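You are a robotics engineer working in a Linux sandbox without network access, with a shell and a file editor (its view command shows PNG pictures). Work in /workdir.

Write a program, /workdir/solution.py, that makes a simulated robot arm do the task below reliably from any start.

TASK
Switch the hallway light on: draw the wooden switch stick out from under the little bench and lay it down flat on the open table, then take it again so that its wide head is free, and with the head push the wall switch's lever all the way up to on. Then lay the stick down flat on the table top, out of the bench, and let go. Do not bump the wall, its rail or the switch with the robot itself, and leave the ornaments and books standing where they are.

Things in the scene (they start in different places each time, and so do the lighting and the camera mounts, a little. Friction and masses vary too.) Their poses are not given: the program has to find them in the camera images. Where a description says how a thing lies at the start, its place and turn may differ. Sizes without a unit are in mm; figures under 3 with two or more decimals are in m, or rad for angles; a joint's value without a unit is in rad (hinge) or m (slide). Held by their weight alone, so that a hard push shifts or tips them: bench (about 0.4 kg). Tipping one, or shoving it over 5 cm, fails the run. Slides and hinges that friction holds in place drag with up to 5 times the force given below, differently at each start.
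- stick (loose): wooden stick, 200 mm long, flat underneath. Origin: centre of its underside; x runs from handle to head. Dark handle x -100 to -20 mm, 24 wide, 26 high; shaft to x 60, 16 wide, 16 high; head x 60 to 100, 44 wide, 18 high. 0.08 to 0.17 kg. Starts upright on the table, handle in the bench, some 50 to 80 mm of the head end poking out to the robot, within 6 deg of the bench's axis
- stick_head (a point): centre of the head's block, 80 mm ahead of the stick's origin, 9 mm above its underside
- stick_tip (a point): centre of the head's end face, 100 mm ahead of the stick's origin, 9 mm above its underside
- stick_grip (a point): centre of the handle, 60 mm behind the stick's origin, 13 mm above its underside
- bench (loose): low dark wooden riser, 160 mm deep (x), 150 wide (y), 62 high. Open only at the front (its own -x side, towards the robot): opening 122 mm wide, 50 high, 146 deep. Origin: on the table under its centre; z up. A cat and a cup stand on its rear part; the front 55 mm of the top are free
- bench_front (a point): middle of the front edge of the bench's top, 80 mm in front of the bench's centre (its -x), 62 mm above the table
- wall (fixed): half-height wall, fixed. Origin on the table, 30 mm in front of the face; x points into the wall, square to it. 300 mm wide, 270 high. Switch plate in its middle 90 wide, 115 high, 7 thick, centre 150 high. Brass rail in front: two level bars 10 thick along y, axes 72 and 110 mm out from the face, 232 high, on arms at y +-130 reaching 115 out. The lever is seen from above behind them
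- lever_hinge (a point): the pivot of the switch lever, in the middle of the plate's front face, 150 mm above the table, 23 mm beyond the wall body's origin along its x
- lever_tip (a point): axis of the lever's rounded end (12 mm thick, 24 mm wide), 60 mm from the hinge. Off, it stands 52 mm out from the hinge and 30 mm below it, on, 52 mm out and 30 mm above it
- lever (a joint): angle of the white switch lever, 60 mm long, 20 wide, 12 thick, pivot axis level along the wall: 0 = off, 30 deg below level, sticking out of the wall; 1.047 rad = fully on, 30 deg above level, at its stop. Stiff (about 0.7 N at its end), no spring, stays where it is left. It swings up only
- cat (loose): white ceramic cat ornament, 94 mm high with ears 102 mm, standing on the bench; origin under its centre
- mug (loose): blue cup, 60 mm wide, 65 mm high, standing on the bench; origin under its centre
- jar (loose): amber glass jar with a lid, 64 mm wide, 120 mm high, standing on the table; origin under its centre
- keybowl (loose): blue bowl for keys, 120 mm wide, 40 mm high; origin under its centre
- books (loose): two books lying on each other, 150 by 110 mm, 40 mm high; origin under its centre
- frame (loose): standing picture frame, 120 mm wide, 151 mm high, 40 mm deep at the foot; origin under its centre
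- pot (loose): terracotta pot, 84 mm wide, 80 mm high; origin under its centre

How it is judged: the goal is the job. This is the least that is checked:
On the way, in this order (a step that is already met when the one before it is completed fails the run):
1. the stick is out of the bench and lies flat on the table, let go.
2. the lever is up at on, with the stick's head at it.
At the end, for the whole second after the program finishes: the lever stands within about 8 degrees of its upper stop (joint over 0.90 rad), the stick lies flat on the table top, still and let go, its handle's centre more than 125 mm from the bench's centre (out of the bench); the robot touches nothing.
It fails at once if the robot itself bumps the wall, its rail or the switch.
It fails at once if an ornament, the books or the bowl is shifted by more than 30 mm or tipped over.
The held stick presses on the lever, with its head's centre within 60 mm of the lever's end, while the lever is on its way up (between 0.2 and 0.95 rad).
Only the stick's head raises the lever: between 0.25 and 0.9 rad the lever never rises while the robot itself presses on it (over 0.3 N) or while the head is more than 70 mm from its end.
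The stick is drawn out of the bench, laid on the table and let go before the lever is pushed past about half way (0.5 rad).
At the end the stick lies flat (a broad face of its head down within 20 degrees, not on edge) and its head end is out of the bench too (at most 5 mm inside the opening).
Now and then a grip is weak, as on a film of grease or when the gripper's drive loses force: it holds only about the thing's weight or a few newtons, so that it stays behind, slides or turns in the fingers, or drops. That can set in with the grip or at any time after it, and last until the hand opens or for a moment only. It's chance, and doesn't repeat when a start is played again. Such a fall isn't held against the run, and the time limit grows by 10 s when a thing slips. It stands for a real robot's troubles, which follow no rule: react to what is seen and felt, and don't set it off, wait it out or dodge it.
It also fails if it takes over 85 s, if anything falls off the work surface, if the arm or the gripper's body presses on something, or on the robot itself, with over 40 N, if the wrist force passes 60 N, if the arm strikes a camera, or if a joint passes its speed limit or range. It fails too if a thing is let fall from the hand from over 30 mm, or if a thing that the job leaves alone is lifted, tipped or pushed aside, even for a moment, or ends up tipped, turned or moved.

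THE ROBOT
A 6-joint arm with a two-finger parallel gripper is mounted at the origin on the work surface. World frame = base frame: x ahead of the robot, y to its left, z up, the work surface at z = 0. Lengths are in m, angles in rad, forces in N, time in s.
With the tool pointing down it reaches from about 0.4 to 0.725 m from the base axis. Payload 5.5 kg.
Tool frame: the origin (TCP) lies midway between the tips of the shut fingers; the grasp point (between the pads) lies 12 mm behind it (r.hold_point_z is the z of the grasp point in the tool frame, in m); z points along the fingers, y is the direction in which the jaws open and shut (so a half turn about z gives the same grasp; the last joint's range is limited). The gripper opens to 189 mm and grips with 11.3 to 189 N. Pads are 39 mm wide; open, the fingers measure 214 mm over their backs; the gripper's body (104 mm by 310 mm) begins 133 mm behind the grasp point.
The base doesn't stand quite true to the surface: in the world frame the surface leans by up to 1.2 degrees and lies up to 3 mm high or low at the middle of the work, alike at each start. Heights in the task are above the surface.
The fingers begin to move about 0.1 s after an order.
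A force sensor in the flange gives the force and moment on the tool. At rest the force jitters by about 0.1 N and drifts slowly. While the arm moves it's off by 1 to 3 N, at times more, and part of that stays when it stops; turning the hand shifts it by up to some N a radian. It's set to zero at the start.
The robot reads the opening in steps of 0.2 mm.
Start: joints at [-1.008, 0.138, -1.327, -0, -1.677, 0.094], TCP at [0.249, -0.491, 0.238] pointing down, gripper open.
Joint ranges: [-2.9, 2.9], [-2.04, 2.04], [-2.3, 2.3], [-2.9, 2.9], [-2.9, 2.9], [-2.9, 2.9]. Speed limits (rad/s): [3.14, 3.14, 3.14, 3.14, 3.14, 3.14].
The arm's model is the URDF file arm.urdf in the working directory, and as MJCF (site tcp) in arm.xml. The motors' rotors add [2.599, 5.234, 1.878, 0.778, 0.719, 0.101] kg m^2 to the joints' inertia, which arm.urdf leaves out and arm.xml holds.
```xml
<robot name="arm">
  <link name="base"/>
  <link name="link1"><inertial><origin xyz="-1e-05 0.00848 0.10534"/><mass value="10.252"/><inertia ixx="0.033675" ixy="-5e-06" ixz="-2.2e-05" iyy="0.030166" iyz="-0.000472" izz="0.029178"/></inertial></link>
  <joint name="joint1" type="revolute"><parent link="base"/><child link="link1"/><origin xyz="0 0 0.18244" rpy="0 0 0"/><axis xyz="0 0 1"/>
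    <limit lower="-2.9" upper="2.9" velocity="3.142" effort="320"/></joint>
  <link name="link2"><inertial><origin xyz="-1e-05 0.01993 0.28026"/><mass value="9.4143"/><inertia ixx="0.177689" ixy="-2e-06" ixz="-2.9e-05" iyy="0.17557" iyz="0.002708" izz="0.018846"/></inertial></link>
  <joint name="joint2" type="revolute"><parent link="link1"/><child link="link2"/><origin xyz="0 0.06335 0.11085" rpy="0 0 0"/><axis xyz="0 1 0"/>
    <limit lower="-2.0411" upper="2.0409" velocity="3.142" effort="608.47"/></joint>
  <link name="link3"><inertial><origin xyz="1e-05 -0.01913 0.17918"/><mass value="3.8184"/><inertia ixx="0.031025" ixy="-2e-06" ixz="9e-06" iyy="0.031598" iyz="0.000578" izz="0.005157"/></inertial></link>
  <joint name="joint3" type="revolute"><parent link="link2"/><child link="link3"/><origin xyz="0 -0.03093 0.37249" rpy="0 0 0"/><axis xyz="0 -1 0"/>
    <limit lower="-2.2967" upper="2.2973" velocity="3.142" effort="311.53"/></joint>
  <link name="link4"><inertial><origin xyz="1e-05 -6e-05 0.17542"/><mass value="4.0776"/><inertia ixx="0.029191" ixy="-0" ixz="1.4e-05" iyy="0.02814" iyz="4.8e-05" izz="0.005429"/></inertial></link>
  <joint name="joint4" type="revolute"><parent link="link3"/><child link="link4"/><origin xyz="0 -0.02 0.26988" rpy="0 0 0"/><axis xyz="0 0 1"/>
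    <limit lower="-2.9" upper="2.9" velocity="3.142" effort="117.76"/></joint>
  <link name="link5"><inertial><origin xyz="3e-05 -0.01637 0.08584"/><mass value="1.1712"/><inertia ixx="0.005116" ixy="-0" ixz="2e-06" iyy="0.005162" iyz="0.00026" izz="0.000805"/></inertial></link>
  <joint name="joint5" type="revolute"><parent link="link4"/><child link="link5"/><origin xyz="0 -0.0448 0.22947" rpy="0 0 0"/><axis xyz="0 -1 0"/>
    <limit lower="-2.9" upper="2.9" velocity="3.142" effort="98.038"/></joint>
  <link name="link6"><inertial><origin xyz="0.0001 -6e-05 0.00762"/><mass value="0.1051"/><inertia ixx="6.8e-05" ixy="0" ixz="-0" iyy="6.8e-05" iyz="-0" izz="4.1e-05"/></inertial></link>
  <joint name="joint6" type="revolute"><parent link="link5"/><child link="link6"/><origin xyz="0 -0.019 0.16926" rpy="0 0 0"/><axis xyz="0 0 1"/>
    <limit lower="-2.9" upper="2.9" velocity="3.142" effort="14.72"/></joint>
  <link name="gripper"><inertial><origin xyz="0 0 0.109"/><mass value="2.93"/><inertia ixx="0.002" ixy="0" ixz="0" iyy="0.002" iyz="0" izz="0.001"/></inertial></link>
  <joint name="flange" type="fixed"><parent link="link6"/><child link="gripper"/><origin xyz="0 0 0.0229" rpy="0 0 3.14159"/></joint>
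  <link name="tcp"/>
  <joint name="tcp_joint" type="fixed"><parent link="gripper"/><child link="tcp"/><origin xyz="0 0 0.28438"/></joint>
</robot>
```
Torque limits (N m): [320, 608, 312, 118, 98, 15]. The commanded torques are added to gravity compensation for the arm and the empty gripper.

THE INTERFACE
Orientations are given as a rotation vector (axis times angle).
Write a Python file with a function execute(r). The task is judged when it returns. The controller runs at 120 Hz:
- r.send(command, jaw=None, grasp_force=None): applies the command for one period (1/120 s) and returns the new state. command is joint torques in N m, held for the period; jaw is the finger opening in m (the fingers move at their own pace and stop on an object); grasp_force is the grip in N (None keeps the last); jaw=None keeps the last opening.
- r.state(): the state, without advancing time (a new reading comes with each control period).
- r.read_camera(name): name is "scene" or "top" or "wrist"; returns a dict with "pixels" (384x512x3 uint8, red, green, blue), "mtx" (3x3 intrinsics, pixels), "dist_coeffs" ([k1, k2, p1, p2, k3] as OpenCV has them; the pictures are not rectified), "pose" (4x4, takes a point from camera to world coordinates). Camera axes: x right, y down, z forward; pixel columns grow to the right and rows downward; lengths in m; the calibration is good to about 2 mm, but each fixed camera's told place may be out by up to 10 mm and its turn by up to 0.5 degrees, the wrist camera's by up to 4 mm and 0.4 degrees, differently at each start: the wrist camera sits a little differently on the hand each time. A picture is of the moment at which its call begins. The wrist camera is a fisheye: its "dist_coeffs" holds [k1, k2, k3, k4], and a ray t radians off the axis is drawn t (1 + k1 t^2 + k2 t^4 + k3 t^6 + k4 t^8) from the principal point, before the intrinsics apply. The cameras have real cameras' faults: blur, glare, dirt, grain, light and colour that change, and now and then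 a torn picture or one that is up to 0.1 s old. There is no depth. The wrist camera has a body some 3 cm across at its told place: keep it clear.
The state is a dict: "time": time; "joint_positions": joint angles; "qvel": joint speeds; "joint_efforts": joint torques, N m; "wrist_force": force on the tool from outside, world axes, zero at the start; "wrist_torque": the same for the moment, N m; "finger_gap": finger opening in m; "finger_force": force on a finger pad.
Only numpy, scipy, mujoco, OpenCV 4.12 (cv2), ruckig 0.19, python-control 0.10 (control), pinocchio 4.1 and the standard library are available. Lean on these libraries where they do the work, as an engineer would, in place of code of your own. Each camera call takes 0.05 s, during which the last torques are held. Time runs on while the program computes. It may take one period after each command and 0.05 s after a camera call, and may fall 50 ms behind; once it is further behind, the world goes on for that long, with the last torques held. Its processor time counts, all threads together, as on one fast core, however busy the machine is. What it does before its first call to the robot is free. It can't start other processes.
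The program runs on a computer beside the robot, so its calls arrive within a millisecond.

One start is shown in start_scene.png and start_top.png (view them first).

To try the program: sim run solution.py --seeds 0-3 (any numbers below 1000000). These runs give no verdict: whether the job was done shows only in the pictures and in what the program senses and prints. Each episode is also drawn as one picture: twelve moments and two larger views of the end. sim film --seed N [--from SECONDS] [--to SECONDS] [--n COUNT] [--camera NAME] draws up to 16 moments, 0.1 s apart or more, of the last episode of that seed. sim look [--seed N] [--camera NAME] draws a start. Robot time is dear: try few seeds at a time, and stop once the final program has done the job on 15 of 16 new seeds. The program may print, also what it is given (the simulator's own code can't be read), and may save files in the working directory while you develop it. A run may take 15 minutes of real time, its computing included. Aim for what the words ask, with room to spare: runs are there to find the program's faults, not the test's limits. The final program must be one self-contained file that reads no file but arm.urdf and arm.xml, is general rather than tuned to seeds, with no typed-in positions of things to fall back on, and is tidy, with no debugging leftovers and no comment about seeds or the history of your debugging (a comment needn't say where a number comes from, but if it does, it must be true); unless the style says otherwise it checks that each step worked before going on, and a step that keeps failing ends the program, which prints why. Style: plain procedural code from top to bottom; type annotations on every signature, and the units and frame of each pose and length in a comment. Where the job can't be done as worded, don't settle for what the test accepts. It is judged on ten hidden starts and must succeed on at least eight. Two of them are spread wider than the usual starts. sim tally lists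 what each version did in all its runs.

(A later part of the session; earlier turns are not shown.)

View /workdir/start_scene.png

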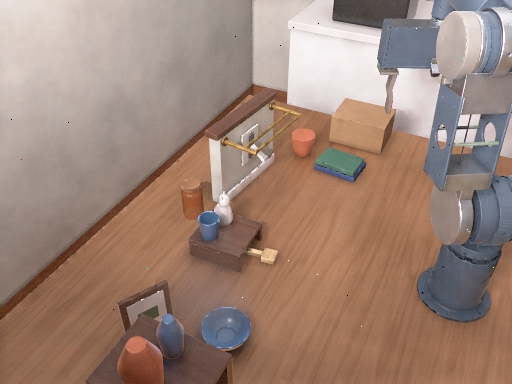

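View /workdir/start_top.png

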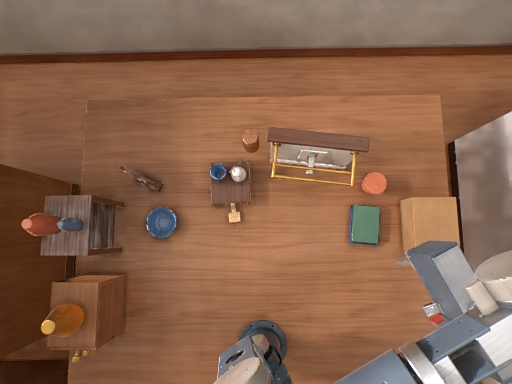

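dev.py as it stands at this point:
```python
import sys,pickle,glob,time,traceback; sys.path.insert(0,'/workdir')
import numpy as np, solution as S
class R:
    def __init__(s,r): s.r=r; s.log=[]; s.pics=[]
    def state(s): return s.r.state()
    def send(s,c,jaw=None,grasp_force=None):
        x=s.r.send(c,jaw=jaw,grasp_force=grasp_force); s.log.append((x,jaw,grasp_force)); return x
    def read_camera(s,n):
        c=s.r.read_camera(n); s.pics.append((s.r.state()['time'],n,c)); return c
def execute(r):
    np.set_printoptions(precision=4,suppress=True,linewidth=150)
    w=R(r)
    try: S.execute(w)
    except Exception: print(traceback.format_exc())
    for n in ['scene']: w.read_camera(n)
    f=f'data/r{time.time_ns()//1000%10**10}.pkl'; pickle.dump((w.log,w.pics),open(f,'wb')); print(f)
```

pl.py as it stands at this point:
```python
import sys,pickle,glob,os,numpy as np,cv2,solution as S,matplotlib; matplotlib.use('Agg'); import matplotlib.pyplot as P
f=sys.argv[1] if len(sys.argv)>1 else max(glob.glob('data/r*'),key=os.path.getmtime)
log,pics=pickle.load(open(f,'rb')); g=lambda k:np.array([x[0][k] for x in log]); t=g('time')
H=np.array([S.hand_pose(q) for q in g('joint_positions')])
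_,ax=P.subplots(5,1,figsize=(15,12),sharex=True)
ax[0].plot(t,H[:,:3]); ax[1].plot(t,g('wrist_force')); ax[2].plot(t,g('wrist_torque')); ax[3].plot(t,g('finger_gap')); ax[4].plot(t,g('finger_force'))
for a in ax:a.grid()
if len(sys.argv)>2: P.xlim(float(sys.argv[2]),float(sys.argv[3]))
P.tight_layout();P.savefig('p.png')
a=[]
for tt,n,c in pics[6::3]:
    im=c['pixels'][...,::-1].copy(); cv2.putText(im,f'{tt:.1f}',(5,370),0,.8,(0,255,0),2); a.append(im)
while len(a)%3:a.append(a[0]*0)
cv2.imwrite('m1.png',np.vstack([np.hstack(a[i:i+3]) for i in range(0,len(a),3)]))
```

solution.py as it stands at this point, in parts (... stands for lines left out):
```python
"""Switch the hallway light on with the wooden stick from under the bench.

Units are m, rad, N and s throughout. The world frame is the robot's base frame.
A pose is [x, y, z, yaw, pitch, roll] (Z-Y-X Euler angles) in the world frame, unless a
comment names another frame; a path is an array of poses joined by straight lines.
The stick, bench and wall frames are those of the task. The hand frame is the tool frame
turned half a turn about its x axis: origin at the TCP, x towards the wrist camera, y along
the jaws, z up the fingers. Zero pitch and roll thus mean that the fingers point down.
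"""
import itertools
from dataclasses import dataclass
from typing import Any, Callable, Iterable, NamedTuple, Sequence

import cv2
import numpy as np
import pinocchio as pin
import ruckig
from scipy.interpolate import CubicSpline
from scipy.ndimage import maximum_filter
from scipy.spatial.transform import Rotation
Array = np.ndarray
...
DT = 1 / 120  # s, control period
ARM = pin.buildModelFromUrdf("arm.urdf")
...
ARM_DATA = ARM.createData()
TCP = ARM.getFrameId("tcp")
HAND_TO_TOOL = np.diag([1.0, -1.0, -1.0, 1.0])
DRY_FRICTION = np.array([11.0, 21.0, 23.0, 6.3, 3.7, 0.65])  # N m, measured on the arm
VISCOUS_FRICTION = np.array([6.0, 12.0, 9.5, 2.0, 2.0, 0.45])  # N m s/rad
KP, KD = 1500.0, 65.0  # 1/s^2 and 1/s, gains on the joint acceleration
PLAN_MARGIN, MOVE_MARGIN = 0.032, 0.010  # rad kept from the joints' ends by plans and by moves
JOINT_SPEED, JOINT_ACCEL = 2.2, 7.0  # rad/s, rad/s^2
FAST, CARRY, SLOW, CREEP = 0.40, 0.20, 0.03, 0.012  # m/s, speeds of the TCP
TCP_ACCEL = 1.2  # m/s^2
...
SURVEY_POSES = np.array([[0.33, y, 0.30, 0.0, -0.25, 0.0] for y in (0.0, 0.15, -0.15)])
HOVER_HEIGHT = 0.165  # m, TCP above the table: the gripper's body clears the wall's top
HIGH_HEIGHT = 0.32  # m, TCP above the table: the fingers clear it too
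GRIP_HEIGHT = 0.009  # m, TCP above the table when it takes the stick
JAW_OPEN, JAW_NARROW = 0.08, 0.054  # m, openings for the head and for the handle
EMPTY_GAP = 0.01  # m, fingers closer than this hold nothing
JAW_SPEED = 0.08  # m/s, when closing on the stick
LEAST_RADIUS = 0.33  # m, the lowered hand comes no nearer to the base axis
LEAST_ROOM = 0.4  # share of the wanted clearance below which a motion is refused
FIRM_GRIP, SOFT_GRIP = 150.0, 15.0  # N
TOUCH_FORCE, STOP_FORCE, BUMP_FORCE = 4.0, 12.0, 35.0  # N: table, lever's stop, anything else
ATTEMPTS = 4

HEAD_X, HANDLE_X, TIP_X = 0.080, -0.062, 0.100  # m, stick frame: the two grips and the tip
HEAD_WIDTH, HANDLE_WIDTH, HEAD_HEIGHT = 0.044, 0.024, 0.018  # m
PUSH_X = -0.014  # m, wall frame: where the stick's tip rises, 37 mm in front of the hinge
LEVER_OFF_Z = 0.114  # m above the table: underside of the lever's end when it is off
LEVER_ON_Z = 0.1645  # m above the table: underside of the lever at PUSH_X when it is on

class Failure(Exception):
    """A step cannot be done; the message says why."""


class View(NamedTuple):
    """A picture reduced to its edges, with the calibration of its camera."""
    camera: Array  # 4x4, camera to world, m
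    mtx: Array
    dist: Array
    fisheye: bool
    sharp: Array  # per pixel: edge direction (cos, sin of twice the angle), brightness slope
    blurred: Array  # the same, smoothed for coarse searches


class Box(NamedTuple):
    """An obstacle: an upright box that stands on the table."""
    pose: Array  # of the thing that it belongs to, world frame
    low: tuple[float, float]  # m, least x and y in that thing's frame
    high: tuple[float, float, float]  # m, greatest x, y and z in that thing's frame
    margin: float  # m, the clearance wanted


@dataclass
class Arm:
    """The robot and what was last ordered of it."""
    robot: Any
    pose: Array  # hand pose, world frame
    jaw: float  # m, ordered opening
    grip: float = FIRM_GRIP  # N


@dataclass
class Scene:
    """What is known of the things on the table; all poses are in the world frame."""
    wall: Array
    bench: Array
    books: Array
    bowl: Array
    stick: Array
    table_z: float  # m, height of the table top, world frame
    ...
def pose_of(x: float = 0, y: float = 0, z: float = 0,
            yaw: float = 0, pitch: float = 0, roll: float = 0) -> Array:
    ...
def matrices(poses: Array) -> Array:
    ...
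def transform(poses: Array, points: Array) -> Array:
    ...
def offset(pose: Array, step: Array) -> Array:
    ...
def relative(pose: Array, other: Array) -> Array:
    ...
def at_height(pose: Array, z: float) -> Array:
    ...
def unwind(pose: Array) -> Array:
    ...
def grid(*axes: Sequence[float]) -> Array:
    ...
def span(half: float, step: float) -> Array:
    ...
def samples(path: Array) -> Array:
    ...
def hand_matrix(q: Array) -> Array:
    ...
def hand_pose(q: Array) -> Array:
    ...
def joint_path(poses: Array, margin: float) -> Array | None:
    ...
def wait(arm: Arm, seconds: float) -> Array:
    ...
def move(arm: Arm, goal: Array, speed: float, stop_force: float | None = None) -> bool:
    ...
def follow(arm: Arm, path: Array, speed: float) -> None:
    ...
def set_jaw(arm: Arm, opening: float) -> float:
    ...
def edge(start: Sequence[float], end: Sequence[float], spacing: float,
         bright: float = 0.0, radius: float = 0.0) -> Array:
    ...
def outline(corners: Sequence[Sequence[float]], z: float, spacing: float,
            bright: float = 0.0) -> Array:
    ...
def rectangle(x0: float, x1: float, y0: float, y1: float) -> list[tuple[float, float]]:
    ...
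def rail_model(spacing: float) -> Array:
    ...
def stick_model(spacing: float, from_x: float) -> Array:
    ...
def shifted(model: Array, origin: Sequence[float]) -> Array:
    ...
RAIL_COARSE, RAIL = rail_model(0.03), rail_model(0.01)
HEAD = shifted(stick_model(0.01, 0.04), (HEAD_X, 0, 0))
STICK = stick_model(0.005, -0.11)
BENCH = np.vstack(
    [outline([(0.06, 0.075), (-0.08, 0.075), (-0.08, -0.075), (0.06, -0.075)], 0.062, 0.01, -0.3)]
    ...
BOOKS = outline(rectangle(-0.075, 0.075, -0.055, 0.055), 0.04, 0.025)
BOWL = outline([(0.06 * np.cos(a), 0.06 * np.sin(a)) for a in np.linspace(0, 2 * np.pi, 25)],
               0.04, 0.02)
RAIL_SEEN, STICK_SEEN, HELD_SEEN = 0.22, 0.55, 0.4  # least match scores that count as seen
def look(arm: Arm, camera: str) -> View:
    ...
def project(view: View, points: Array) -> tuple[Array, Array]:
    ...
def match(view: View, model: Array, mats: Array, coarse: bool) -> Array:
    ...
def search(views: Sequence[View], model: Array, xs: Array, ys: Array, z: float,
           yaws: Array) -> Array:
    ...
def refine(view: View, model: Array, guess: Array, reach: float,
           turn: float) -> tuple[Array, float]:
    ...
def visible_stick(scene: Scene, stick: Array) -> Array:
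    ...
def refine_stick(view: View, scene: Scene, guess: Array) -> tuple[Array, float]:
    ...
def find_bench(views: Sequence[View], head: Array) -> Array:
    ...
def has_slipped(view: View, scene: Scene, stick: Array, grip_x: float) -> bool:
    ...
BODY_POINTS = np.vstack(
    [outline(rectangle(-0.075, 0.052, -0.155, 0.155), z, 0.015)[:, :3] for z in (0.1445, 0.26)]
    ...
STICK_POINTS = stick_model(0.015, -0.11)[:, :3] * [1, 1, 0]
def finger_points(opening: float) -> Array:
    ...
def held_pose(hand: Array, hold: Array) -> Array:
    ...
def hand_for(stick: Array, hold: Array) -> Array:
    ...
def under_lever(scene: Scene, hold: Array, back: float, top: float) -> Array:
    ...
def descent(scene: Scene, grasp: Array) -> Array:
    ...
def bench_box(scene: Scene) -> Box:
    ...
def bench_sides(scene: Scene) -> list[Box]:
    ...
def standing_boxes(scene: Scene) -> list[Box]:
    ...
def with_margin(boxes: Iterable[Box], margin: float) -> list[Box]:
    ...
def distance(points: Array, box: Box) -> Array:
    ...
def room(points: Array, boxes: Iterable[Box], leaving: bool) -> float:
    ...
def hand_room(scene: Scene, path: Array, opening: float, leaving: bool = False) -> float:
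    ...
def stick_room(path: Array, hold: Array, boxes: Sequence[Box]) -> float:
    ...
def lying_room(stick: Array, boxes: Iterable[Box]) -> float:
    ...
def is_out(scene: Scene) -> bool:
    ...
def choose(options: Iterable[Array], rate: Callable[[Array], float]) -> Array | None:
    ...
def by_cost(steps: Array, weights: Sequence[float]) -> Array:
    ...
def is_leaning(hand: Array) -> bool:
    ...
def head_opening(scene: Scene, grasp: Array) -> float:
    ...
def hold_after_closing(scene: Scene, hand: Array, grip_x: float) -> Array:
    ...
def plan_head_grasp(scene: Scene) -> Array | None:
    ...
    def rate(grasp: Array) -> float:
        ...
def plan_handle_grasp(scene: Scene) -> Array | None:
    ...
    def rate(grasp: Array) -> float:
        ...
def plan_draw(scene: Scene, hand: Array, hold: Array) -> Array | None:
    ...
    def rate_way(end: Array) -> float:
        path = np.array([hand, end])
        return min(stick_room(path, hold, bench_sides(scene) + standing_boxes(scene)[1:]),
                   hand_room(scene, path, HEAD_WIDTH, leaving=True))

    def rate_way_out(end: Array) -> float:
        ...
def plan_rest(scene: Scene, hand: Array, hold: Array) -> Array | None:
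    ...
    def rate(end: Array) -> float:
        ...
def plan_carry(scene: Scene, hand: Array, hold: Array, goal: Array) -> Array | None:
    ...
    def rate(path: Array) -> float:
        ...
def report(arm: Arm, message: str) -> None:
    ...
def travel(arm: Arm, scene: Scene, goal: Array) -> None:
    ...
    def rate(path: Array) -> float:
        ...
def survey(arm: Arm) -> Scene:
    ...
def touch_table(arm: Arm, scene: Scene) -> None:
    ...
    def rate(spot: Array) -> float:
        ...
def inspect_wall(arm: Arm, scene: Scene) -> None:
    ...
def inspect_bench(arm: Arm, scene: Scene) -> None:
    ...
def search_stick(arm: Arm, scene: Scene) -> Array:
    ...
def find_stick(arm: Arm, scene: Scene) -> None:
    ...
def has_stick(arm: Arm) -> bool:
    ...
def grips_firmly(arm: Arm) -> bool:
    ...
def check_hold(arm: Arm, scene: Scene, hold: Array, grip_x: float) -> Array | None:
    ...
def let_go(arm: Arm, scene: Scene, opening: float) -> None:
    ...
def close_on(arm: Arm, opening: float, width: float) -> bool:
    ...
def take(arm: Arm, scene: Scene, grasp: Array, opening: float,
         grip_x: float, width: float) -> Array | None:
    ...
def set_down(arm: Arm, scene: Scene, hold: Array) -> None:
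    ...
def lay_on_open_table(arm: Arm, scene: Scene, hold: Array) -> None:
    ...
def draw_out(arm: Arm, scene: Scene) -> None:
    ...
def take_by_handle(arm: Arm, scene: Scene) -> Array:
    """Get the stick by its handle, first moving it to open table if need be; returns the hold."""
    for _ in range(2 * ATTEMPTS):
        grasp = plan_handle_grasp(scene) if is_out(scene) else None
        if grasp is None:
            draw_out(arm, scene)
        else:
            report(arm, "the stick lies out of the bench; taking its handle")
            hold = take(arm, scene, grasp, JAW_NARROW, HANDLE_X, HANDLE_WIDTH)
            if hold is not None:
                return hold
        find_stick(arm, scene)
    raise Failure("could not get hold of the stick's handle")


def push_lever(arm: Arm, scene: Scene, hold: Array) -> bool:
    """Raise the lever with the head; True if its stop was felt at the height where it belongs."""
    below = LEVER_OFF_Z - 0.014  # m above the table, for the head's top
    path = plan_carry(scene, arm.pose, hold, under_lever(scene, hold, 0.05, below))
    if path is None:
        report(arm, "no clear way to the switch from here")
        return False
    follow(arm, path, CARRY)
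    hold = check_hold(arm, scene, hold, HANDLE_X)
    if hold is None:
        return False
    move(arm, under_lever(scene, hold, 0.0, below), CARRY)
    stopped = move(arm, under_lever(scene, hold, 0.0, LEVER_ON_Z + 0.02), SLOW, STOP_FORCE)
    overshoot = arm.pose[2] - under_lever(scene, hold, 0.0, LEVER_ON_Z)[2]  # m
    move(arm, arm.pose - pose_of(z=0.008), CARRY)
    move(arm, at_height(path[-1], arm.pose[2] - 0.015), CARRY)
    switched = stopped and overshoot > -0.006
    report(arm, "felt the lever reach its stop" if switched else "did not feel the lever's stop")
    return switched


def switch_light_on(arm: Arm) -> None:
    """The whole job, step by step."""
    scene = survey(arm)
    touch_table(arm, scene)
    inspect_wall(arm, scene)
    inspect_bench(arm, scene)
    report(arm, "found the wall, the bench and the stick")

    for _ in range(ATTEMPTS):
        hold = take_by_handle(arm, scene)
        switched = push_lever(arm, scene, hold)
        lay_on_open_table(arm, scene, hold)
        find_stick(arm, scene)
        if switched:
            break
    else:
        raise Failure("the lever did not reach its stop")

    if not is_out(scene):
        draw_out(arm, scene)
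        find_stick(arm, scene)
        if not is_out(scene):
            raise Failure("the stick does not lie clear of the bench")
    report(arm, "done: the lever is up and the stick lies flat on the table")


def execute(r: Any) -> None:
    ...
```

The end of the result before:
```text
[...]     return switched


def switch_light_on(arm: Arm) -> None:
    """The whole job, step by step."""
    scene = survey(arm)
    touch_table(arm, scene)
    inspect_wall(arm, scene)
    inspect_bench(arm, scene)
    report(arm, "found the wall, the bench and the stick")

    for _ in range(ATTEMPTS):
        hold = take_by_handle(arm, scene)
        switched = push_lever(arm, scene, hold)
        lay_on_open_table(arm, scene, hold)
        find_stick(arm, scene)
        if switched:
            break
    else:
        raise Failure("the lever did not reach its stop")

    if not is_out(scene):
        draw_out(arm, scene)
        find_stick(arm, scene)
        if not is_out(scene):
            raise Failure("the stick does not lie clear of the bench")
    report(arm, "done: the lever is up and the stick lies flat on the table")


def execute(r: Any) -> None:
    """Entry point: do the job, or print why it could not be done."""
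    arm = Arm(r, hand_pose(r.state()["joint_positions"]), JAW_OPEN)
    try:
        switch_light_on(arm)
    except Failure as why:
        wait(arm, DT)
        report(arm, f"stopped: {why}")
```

```bash
cd /workdir; python3 - <<'E'
s=open('solution.py').read()
def rep(a,b):
    global s
    assert a in s,a
    s=s.replace(a,b)
rep('''the jaws, z up the fingers. Zero pitch and roll thus mean that the fingers point down.
''','''the jaws, z up the fingers. Zero pitch and roll thus mean that the fingers point down.
A step is a change of pose whose x and y lie along and across the pose's heading.
A hold is the step from the hand to the stick that it grips.

The job reads from top to bottom in switch_light_on(), at the end of the file.
''')
rep("= 4.0, 12.0, 35.0","= 6.0, 12.0, 35.0")
rep("bench_sides(scene) + standing_boxes(scene)[1:]","bench_sides(scene) + standing_boxes(scene)")
rep("    mtx: Array\n    dist: Array\n","    mtx: Array  # 3x3 intrinsics, pixels\n    dist: Array  # distortion coefficients\n")
rep("all poses are in the world frame.\"\"\"","all poses are m and rad, world frame.\"\"\"")
rep("pose: Array  # hand pose, world frame","pose: Array  # hand pose, m and rad, world frame")
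rep("pose: Array  # of the thing that it belongs to, world frame","pose: Array  # of the thing that it belongs to, m and rad, world frame")
rep("ATTEMPTS = 4\n","ATTEMPTS = 4  # tries at a step before the program gives up\n")
rep('''    switched = stopped and overshoot > -0.006
    report(arm, "felt the lever reach its stop" if switched else "did not feel the lever's stop")
    return switched
''','''    if not stopped or overshoot < -0.006:
        report(arm, "did not feel the lever's stop")
        return False
    report(arm, f"felt the lever's stop, {1000 * overshoot:+.1f} mm from its expected height")
    return True
''')
rep('''    for _ in range(2 * ATTEMPTS):
        grasp = plan_handle_grasp(scene) if is_out(scene) else None
        if grasp is None:
''','''    for _ in range(2 * ATTEMPTS):
        grasp = plan_handle_grasp(scene) if is_out(scene) else None
        if grasp is None:
            report(arm, "taking the stick by its head")
''')
rep('''    report(arm, "found the wall, the bench and the stick")

    for _''','''    report(arm, "found the wall, the bench and the stick")

    # The stick starts in the bench, so the first round draws it out and lays it down.
    for _''')
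open('solution.py','w').write(s)
E
python3 -m pyflakes solution.py 2>&1 | head; awk 'length>100' solution.py; sim run solution.py --seeds 1000-1003
```

```text
seed 1000: ran (38.88 s, 1.6 s of it while the program computed)
  peaks (forces smoothed over 0.04 s; joint_speed as a share of its limit): {'wrist_N': 12.4, 'joint_speed': 0.7}
  printed:
     10.7 s  found the wall, the bench and the stick
     10.7 s  taking the stick by its head
     19.6 s  the stick lies out of the bench; taking its handle
     33.2 s  felt the lever's stop, +0.1 mm from its expected height
     37.6 s  done: the lever is up and the stick lies flat on the table
seed 1001: ran (39.88 s, 1.62 s of it while the program computed)
  peaks (forces smoothed over 0.04 s; joint_speed as a share of its limit): {'wrist_N': 20.33, 'joint_speed': 0.7}
  printed:
     11.1 s  found the wall, the bench and the stick
     11.1 s  taking the stick by its head
     20.1 s  the stick lies out of the bench; taking its handle
     34.3 s  felt the lever's stop, +18.9 mm from its expected height
     38.6 s  done: the lever is up and the stick lies flat on the table
seed 1002: ran (47.23 s, 1.62 s of it while the program computed)
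  peaks (forces smoothed over 0.04 s; joint_speed as a share of its limit): {'wrist_N': 12.36, 'joint_speed': 0.7}
  printed:
     11.9 s  found the wall, the bench and the stick
     11.9 s  taking the stick by its head
     17.7 s  the grip on the stick has given way
     20.4 s  taking the stick by its head
     28.1 s  the stick lies out of the bench; taking its handle
     41.5 s  felt the lever's stop, +1.4 mm from its expected height
     45.9 s  done: the lever is up and the stick lies flat on the table
seed 1003: ran (41.07 s, 1.84 s of it while the program computed)
  peaks (forces smoothed over 0.04 s; joint_speed as a share of its limit): {'wrist_N': 11.3, 'joint_speed': 0.7}
  printed:
     12.0 s  found the wall, the bench and the stick
     12.0 s  taking the stick by its head
     21.7 s  the stick lies out of the bench; taking its handle
     35.5 s  felt the lever's stop, +2.6 mm from its expected height
     39.8 s  done: the lever is up and the stick lies flat on the table
seed 1000 drawn, picture: /workdir/pics/film_29_1000.png
seed 1001 drawn, picture: /workdir/pics/film_29_1001.png
seed 1002 drawn, picture: /workdir/pics/film_29_1002.png
seed 1003 drawn, picture: /workdir/pics/film_29_1003.png
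4 run
```

```bash
cd /workdir; sim film --seed 1001 --from 31 --to 34.2 --n 16; sim film --seed 1001 --from 31 --to 34.2 --n 16 --camera wrist
```

View /workdir/pics/film_29_1001.png

```text
picture: /workdir/pics/part_2_1001.png
picture: /workdir/pics/part_3_1001.png
```

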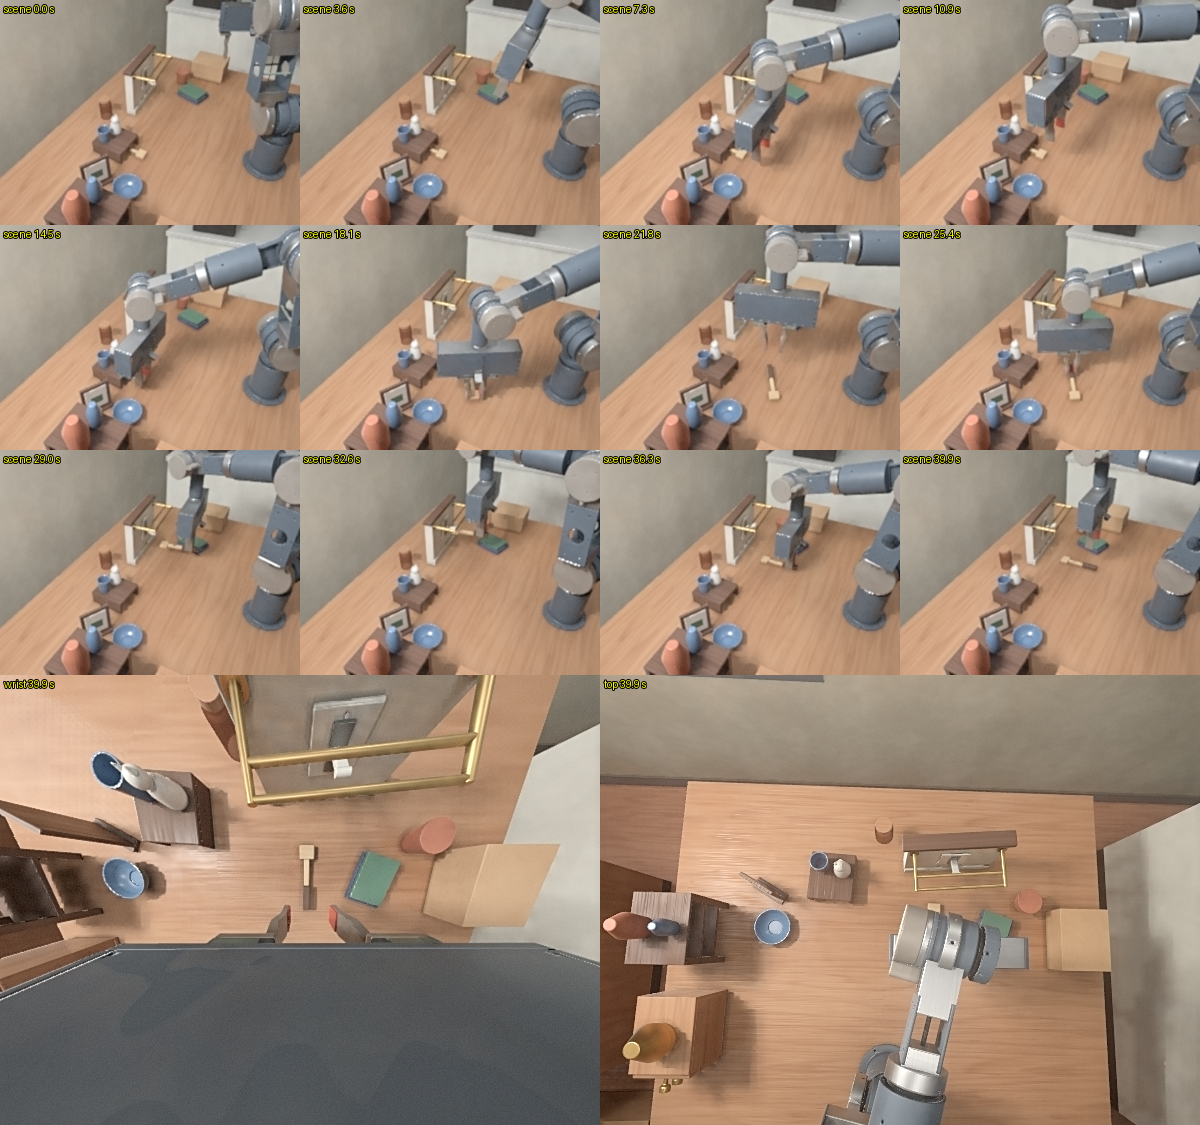

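View /workdir/pics/part_2_1001.png

```bash
cd /workdir; sim run dev.py --seeds 1001; python3 pl.py $(ls -t data/r*|head -1) 29 38
```

View /workdir/p.png

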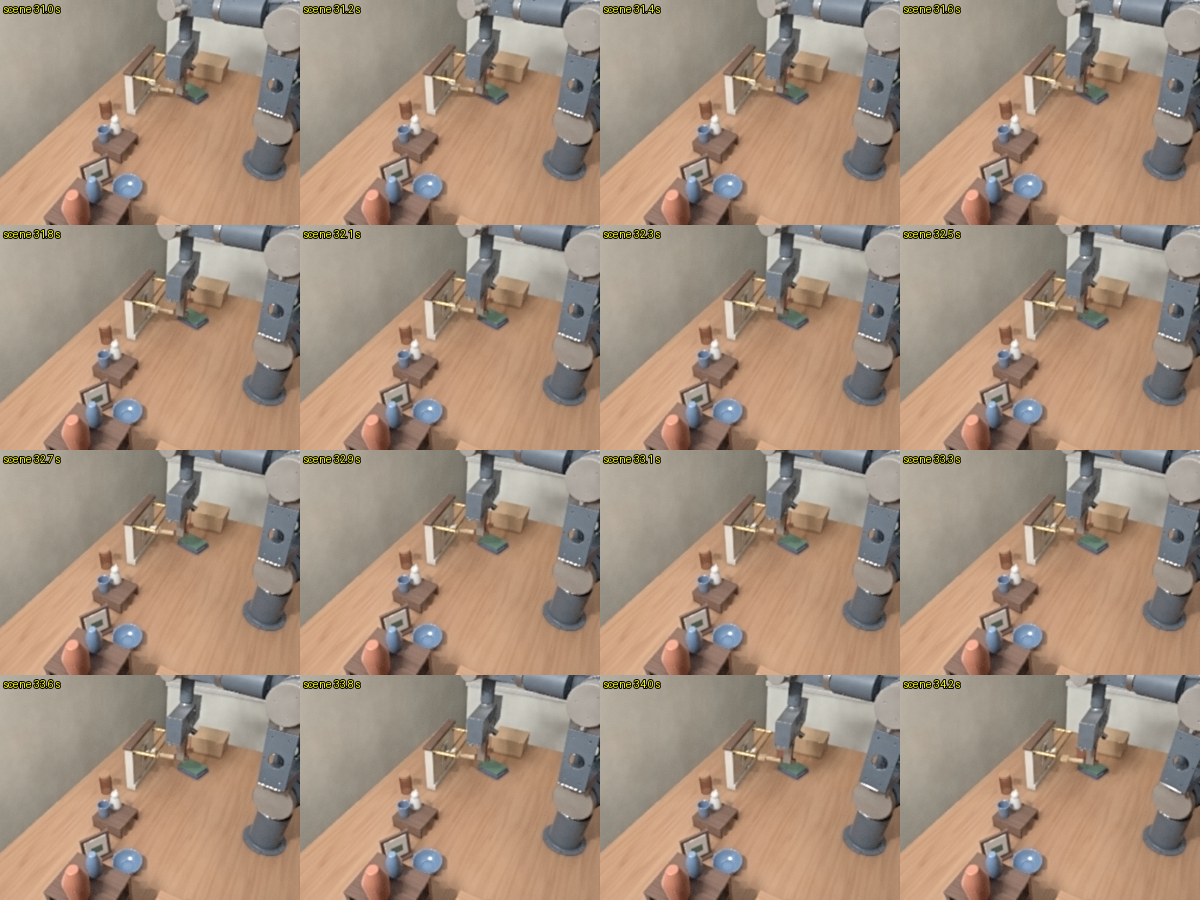

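```text
seed 1001: ran (39.45 s, 1.7 s of it while the program computed)
  peaks (forces smoothed over 0.04 s; joint_speed as a share of its limit): {'wrist_N': 11.66, 'joint_speed': 0.7}
  printed:
     11.1 s  found the wall, the bench and the stick
     11.1 s  taking the stick by its head
     20.1 s  the stick lies out of the bench; taking its handle
     33.7 s  felt the lever's stop, +2.9 mm from its expected height
     38.0 s  done: the lever is up and the stick lies flat on the table
    data/r7373562700.pkl
seed 1001 drawn, picture: /workdir/pics/film_30_1001.png
1 run
```

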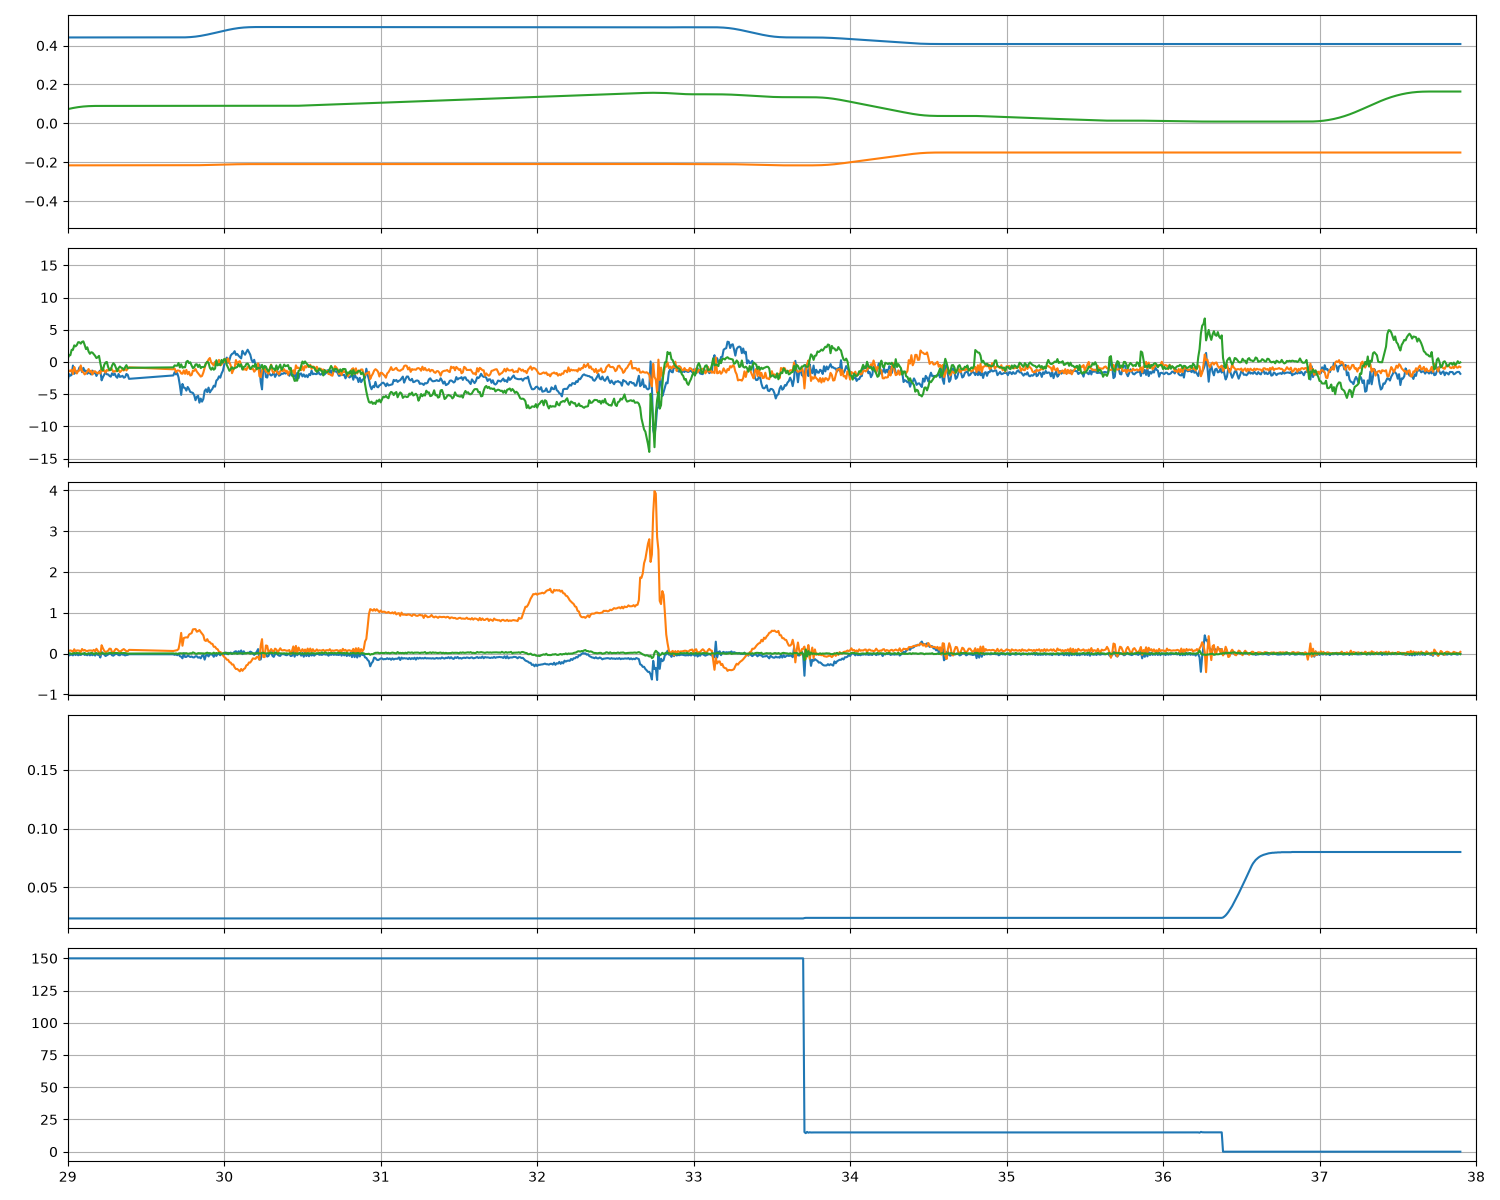

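```bash
cd /workdir; python3 - <<'E'
s=open('solution.py').read()
def rep(a,b):
    global s
    assert a in s,a
    s=s.replace(a,b)
rep('''def push_lever(''','''def press_to_stop(arm: Arm, limit: Array) -> float | None:
    """Rise towards a hand pose (world frame) until something firm stops the head, and ease off.

    A slipping grip can jolt the hand too, so the stop must be met twice at the same height.
    Returns that height of the hand (m, world frame), or None if there is no such stop.
    """
    last_z = -np.inf
    for _ in range(ATTEMPTS):
        stopped = move(arm, limit, SLOW, STOP_FORCE)
        z = arm.pose[2]
        move(arm, arm.pose - pose_of(z=0.008), CARRY)
        if not stopped:
            return None
        if abs(z - last_z) < 0.003:
            return z
        last_z = z
    return None


def push_lever(''')
i=s.index("    stopped = move(arm, under_lever(scene, hold, 0.0, LEVER_ON_Z + 0.02)"); j=s.index("def switch_light_on")
s=s[:i]+'''    on = under_lever(scene, hold, 0.0, LEVER_ON_Z)
    stop_z = press_to_stop(arm, on + pose_of(z=0.025))
    move(arm, at_height(path[-1], arm.pose[2] - 0.015), CARRY)
    if stop_z is None or stop_z < on[2] - 0.006:
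        report(arm, "did not feel the lever's stop")
        return False
    report(arm, f"felt the lever's stop, {1000 * (stop_z - on[2]):+.1f} mm from where expected")
    return True


'''+s[j:]
open('solution.py','w').write(s)
E
cat > ends.py <<'E'
import sys,glob,cv2,numpy as np,os
r=[]
for s in sys.argv[1:]:
    im=cv2.imread(max(glob.glob(f'pics/film_*_{s}.png'),key=os.path.getmtime))
    a=np.hstack([im[675:975,0:600],cv2.resize(im[0:225,0:300],(400,300)),cv2.resize(im[450:675,900:1200],(400,300)),im[780:1080,690:1090]]); cv2.putText(a,s,(5,290),0,.8,(0,255,0),2); r.append(a)
cv2.imwrite('m1.png',np.vstack(r))
E
awk 'length>100' solution.py; sim run solution.py --seeds 2000-2003 | grep -v drawn; python3 ends.py 2000 2001 2002 2003
```

View /workdir/m1.png

```text
seed 2000: ran (39.28 s, 1.84 s of it while the program computed)
  peaks (forces smoothed over 0.04 s; joint_speed as a share of its limit): {'wrist_N': 14.24, 'joint_speed': 0.7}
  printed:
     10.2 s  found the wall, the bench and the stick
     10.2 s  taking the stick by its head
     20.1 s  the stick lies out of the bench; taking its handle
     33.7 s  felt the lever's stop, +2.6 mm from where expected
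     38.0 s  done: the lever is up and the stick lies flat on the table
seed 2001: ran (38.66 s, 1.63 s of it while the program computed)
  peaks (forces smoothed over 0.04 s; joint_speed as a share of its limit): {'wrist_N': 12.85, 'joint_speed': 0.7}
  printed:
     10.3 s  found the wall, the bench and the stick
     10.3 s  taking the stick by its head
     19.2 s  the stick lies out of the bench; taking its handle
     32.9 s  felt the lever's stop, +1.3 mm from where expected
     37.4 s  done: the lever is up and the stick lies flat on the table
seed 2002: ran (40.88 s, 1.53 s of it while the program computed)
  peaks (forces smoothed over 0.04 s; joint_speed as a share of its limit): {'wrist_N': 13.54, 'joint_speed': 0.7}
  printed:
     11.6 s  found the wall, the bench and the stick
     11.6 s  taking the stick by its head
     21.2 s  the stick lies out of the bench; taking its handle
     35.1 s  felt the lever's stop, +2.2 mm from where expected
     39.6 s  done: the lever is up and the stick lies flat on the table
seed 2003: ran (41.19 s, 1.57 s of it while the program computed)
  peaks (forces smoothed over 0.04 s; joint_speed as a share of its limit): {'wrist_N': 14.72, 'joint_speed': 0.7}
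  printed:
     10.3 s  found the wall, the bench and the stick
     10.3 s  taking the stick by its head
     19.3 s  the stick lies out of the bench; taking its handle
     35.6 s  felt the lever's stop, +21.5 mm from where expected
     39.9 s  done: the lever is up and the stick lies flat on the table
4 run
```

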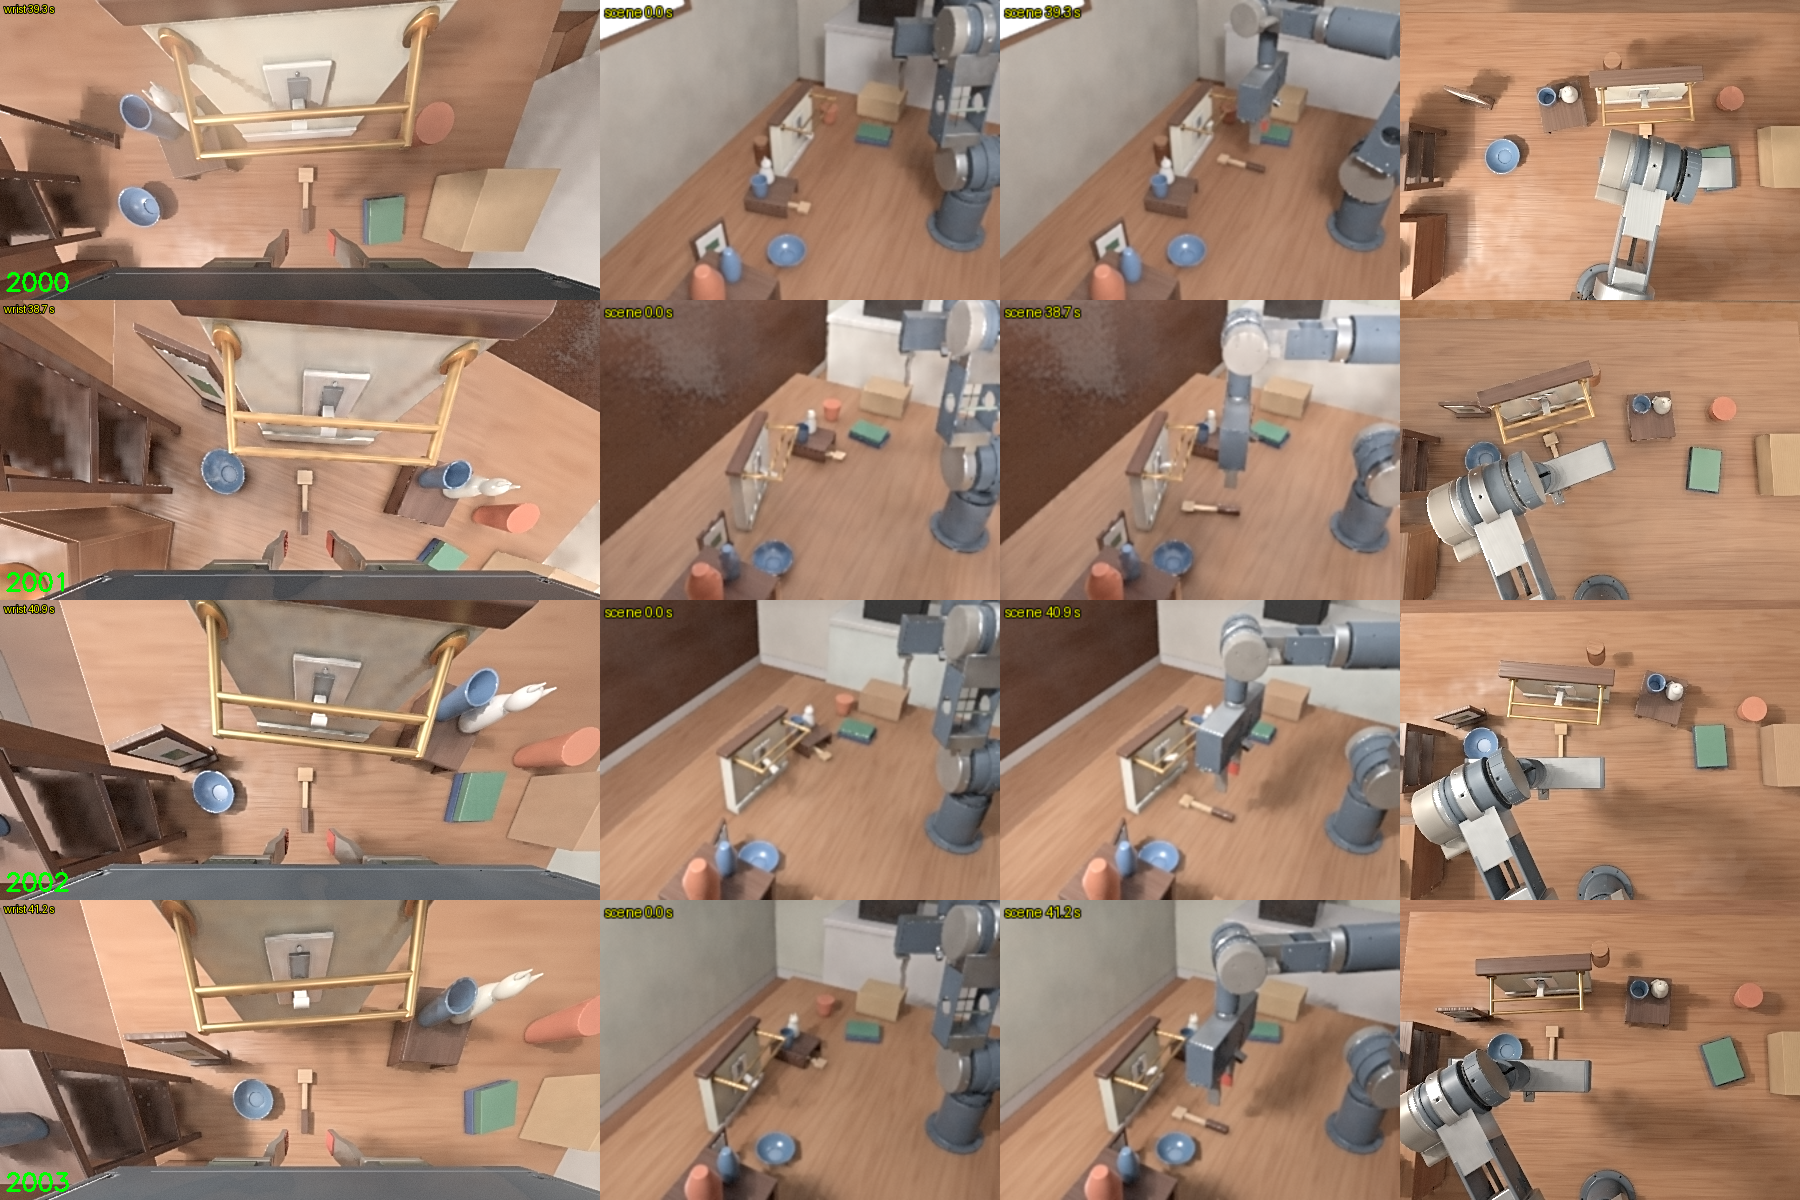

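```bash
cd /workdir; sim film --seed 2003 --from 31.5 --to 35.5 --n 16 --camera wrist; sim run dev.py --seeds 2003; python3 pl.py $(ls -t data/r*|head -1) 29 37
```

View /workdir/p.png

```text
picture: /workdir/pics/part_4_2003.png
seed 2003: ran (40.98 s, 1.77 s of it while the program computed)
  peaks (forces smoothed over 0.04 s; joint_speed as a share of its limit): {'wrist_N': 14.2, 'joint_speed': 0.7}
  printed:
     10.5 s  found the wall, the bench and the stick
     10.5 s  taking the stick by its head
     19.5 s  the stick lies out of the bench; taking its handle
     35.2 s  felt the lever's stop, +6.0 mm from where expected
     39.6 s  done: the lever is up and the stick lies flat on the table
    data/r7506062650.pkl
seed 2003 drawn, picture: /workdir/pics/film_35_2003.png
1 run
```

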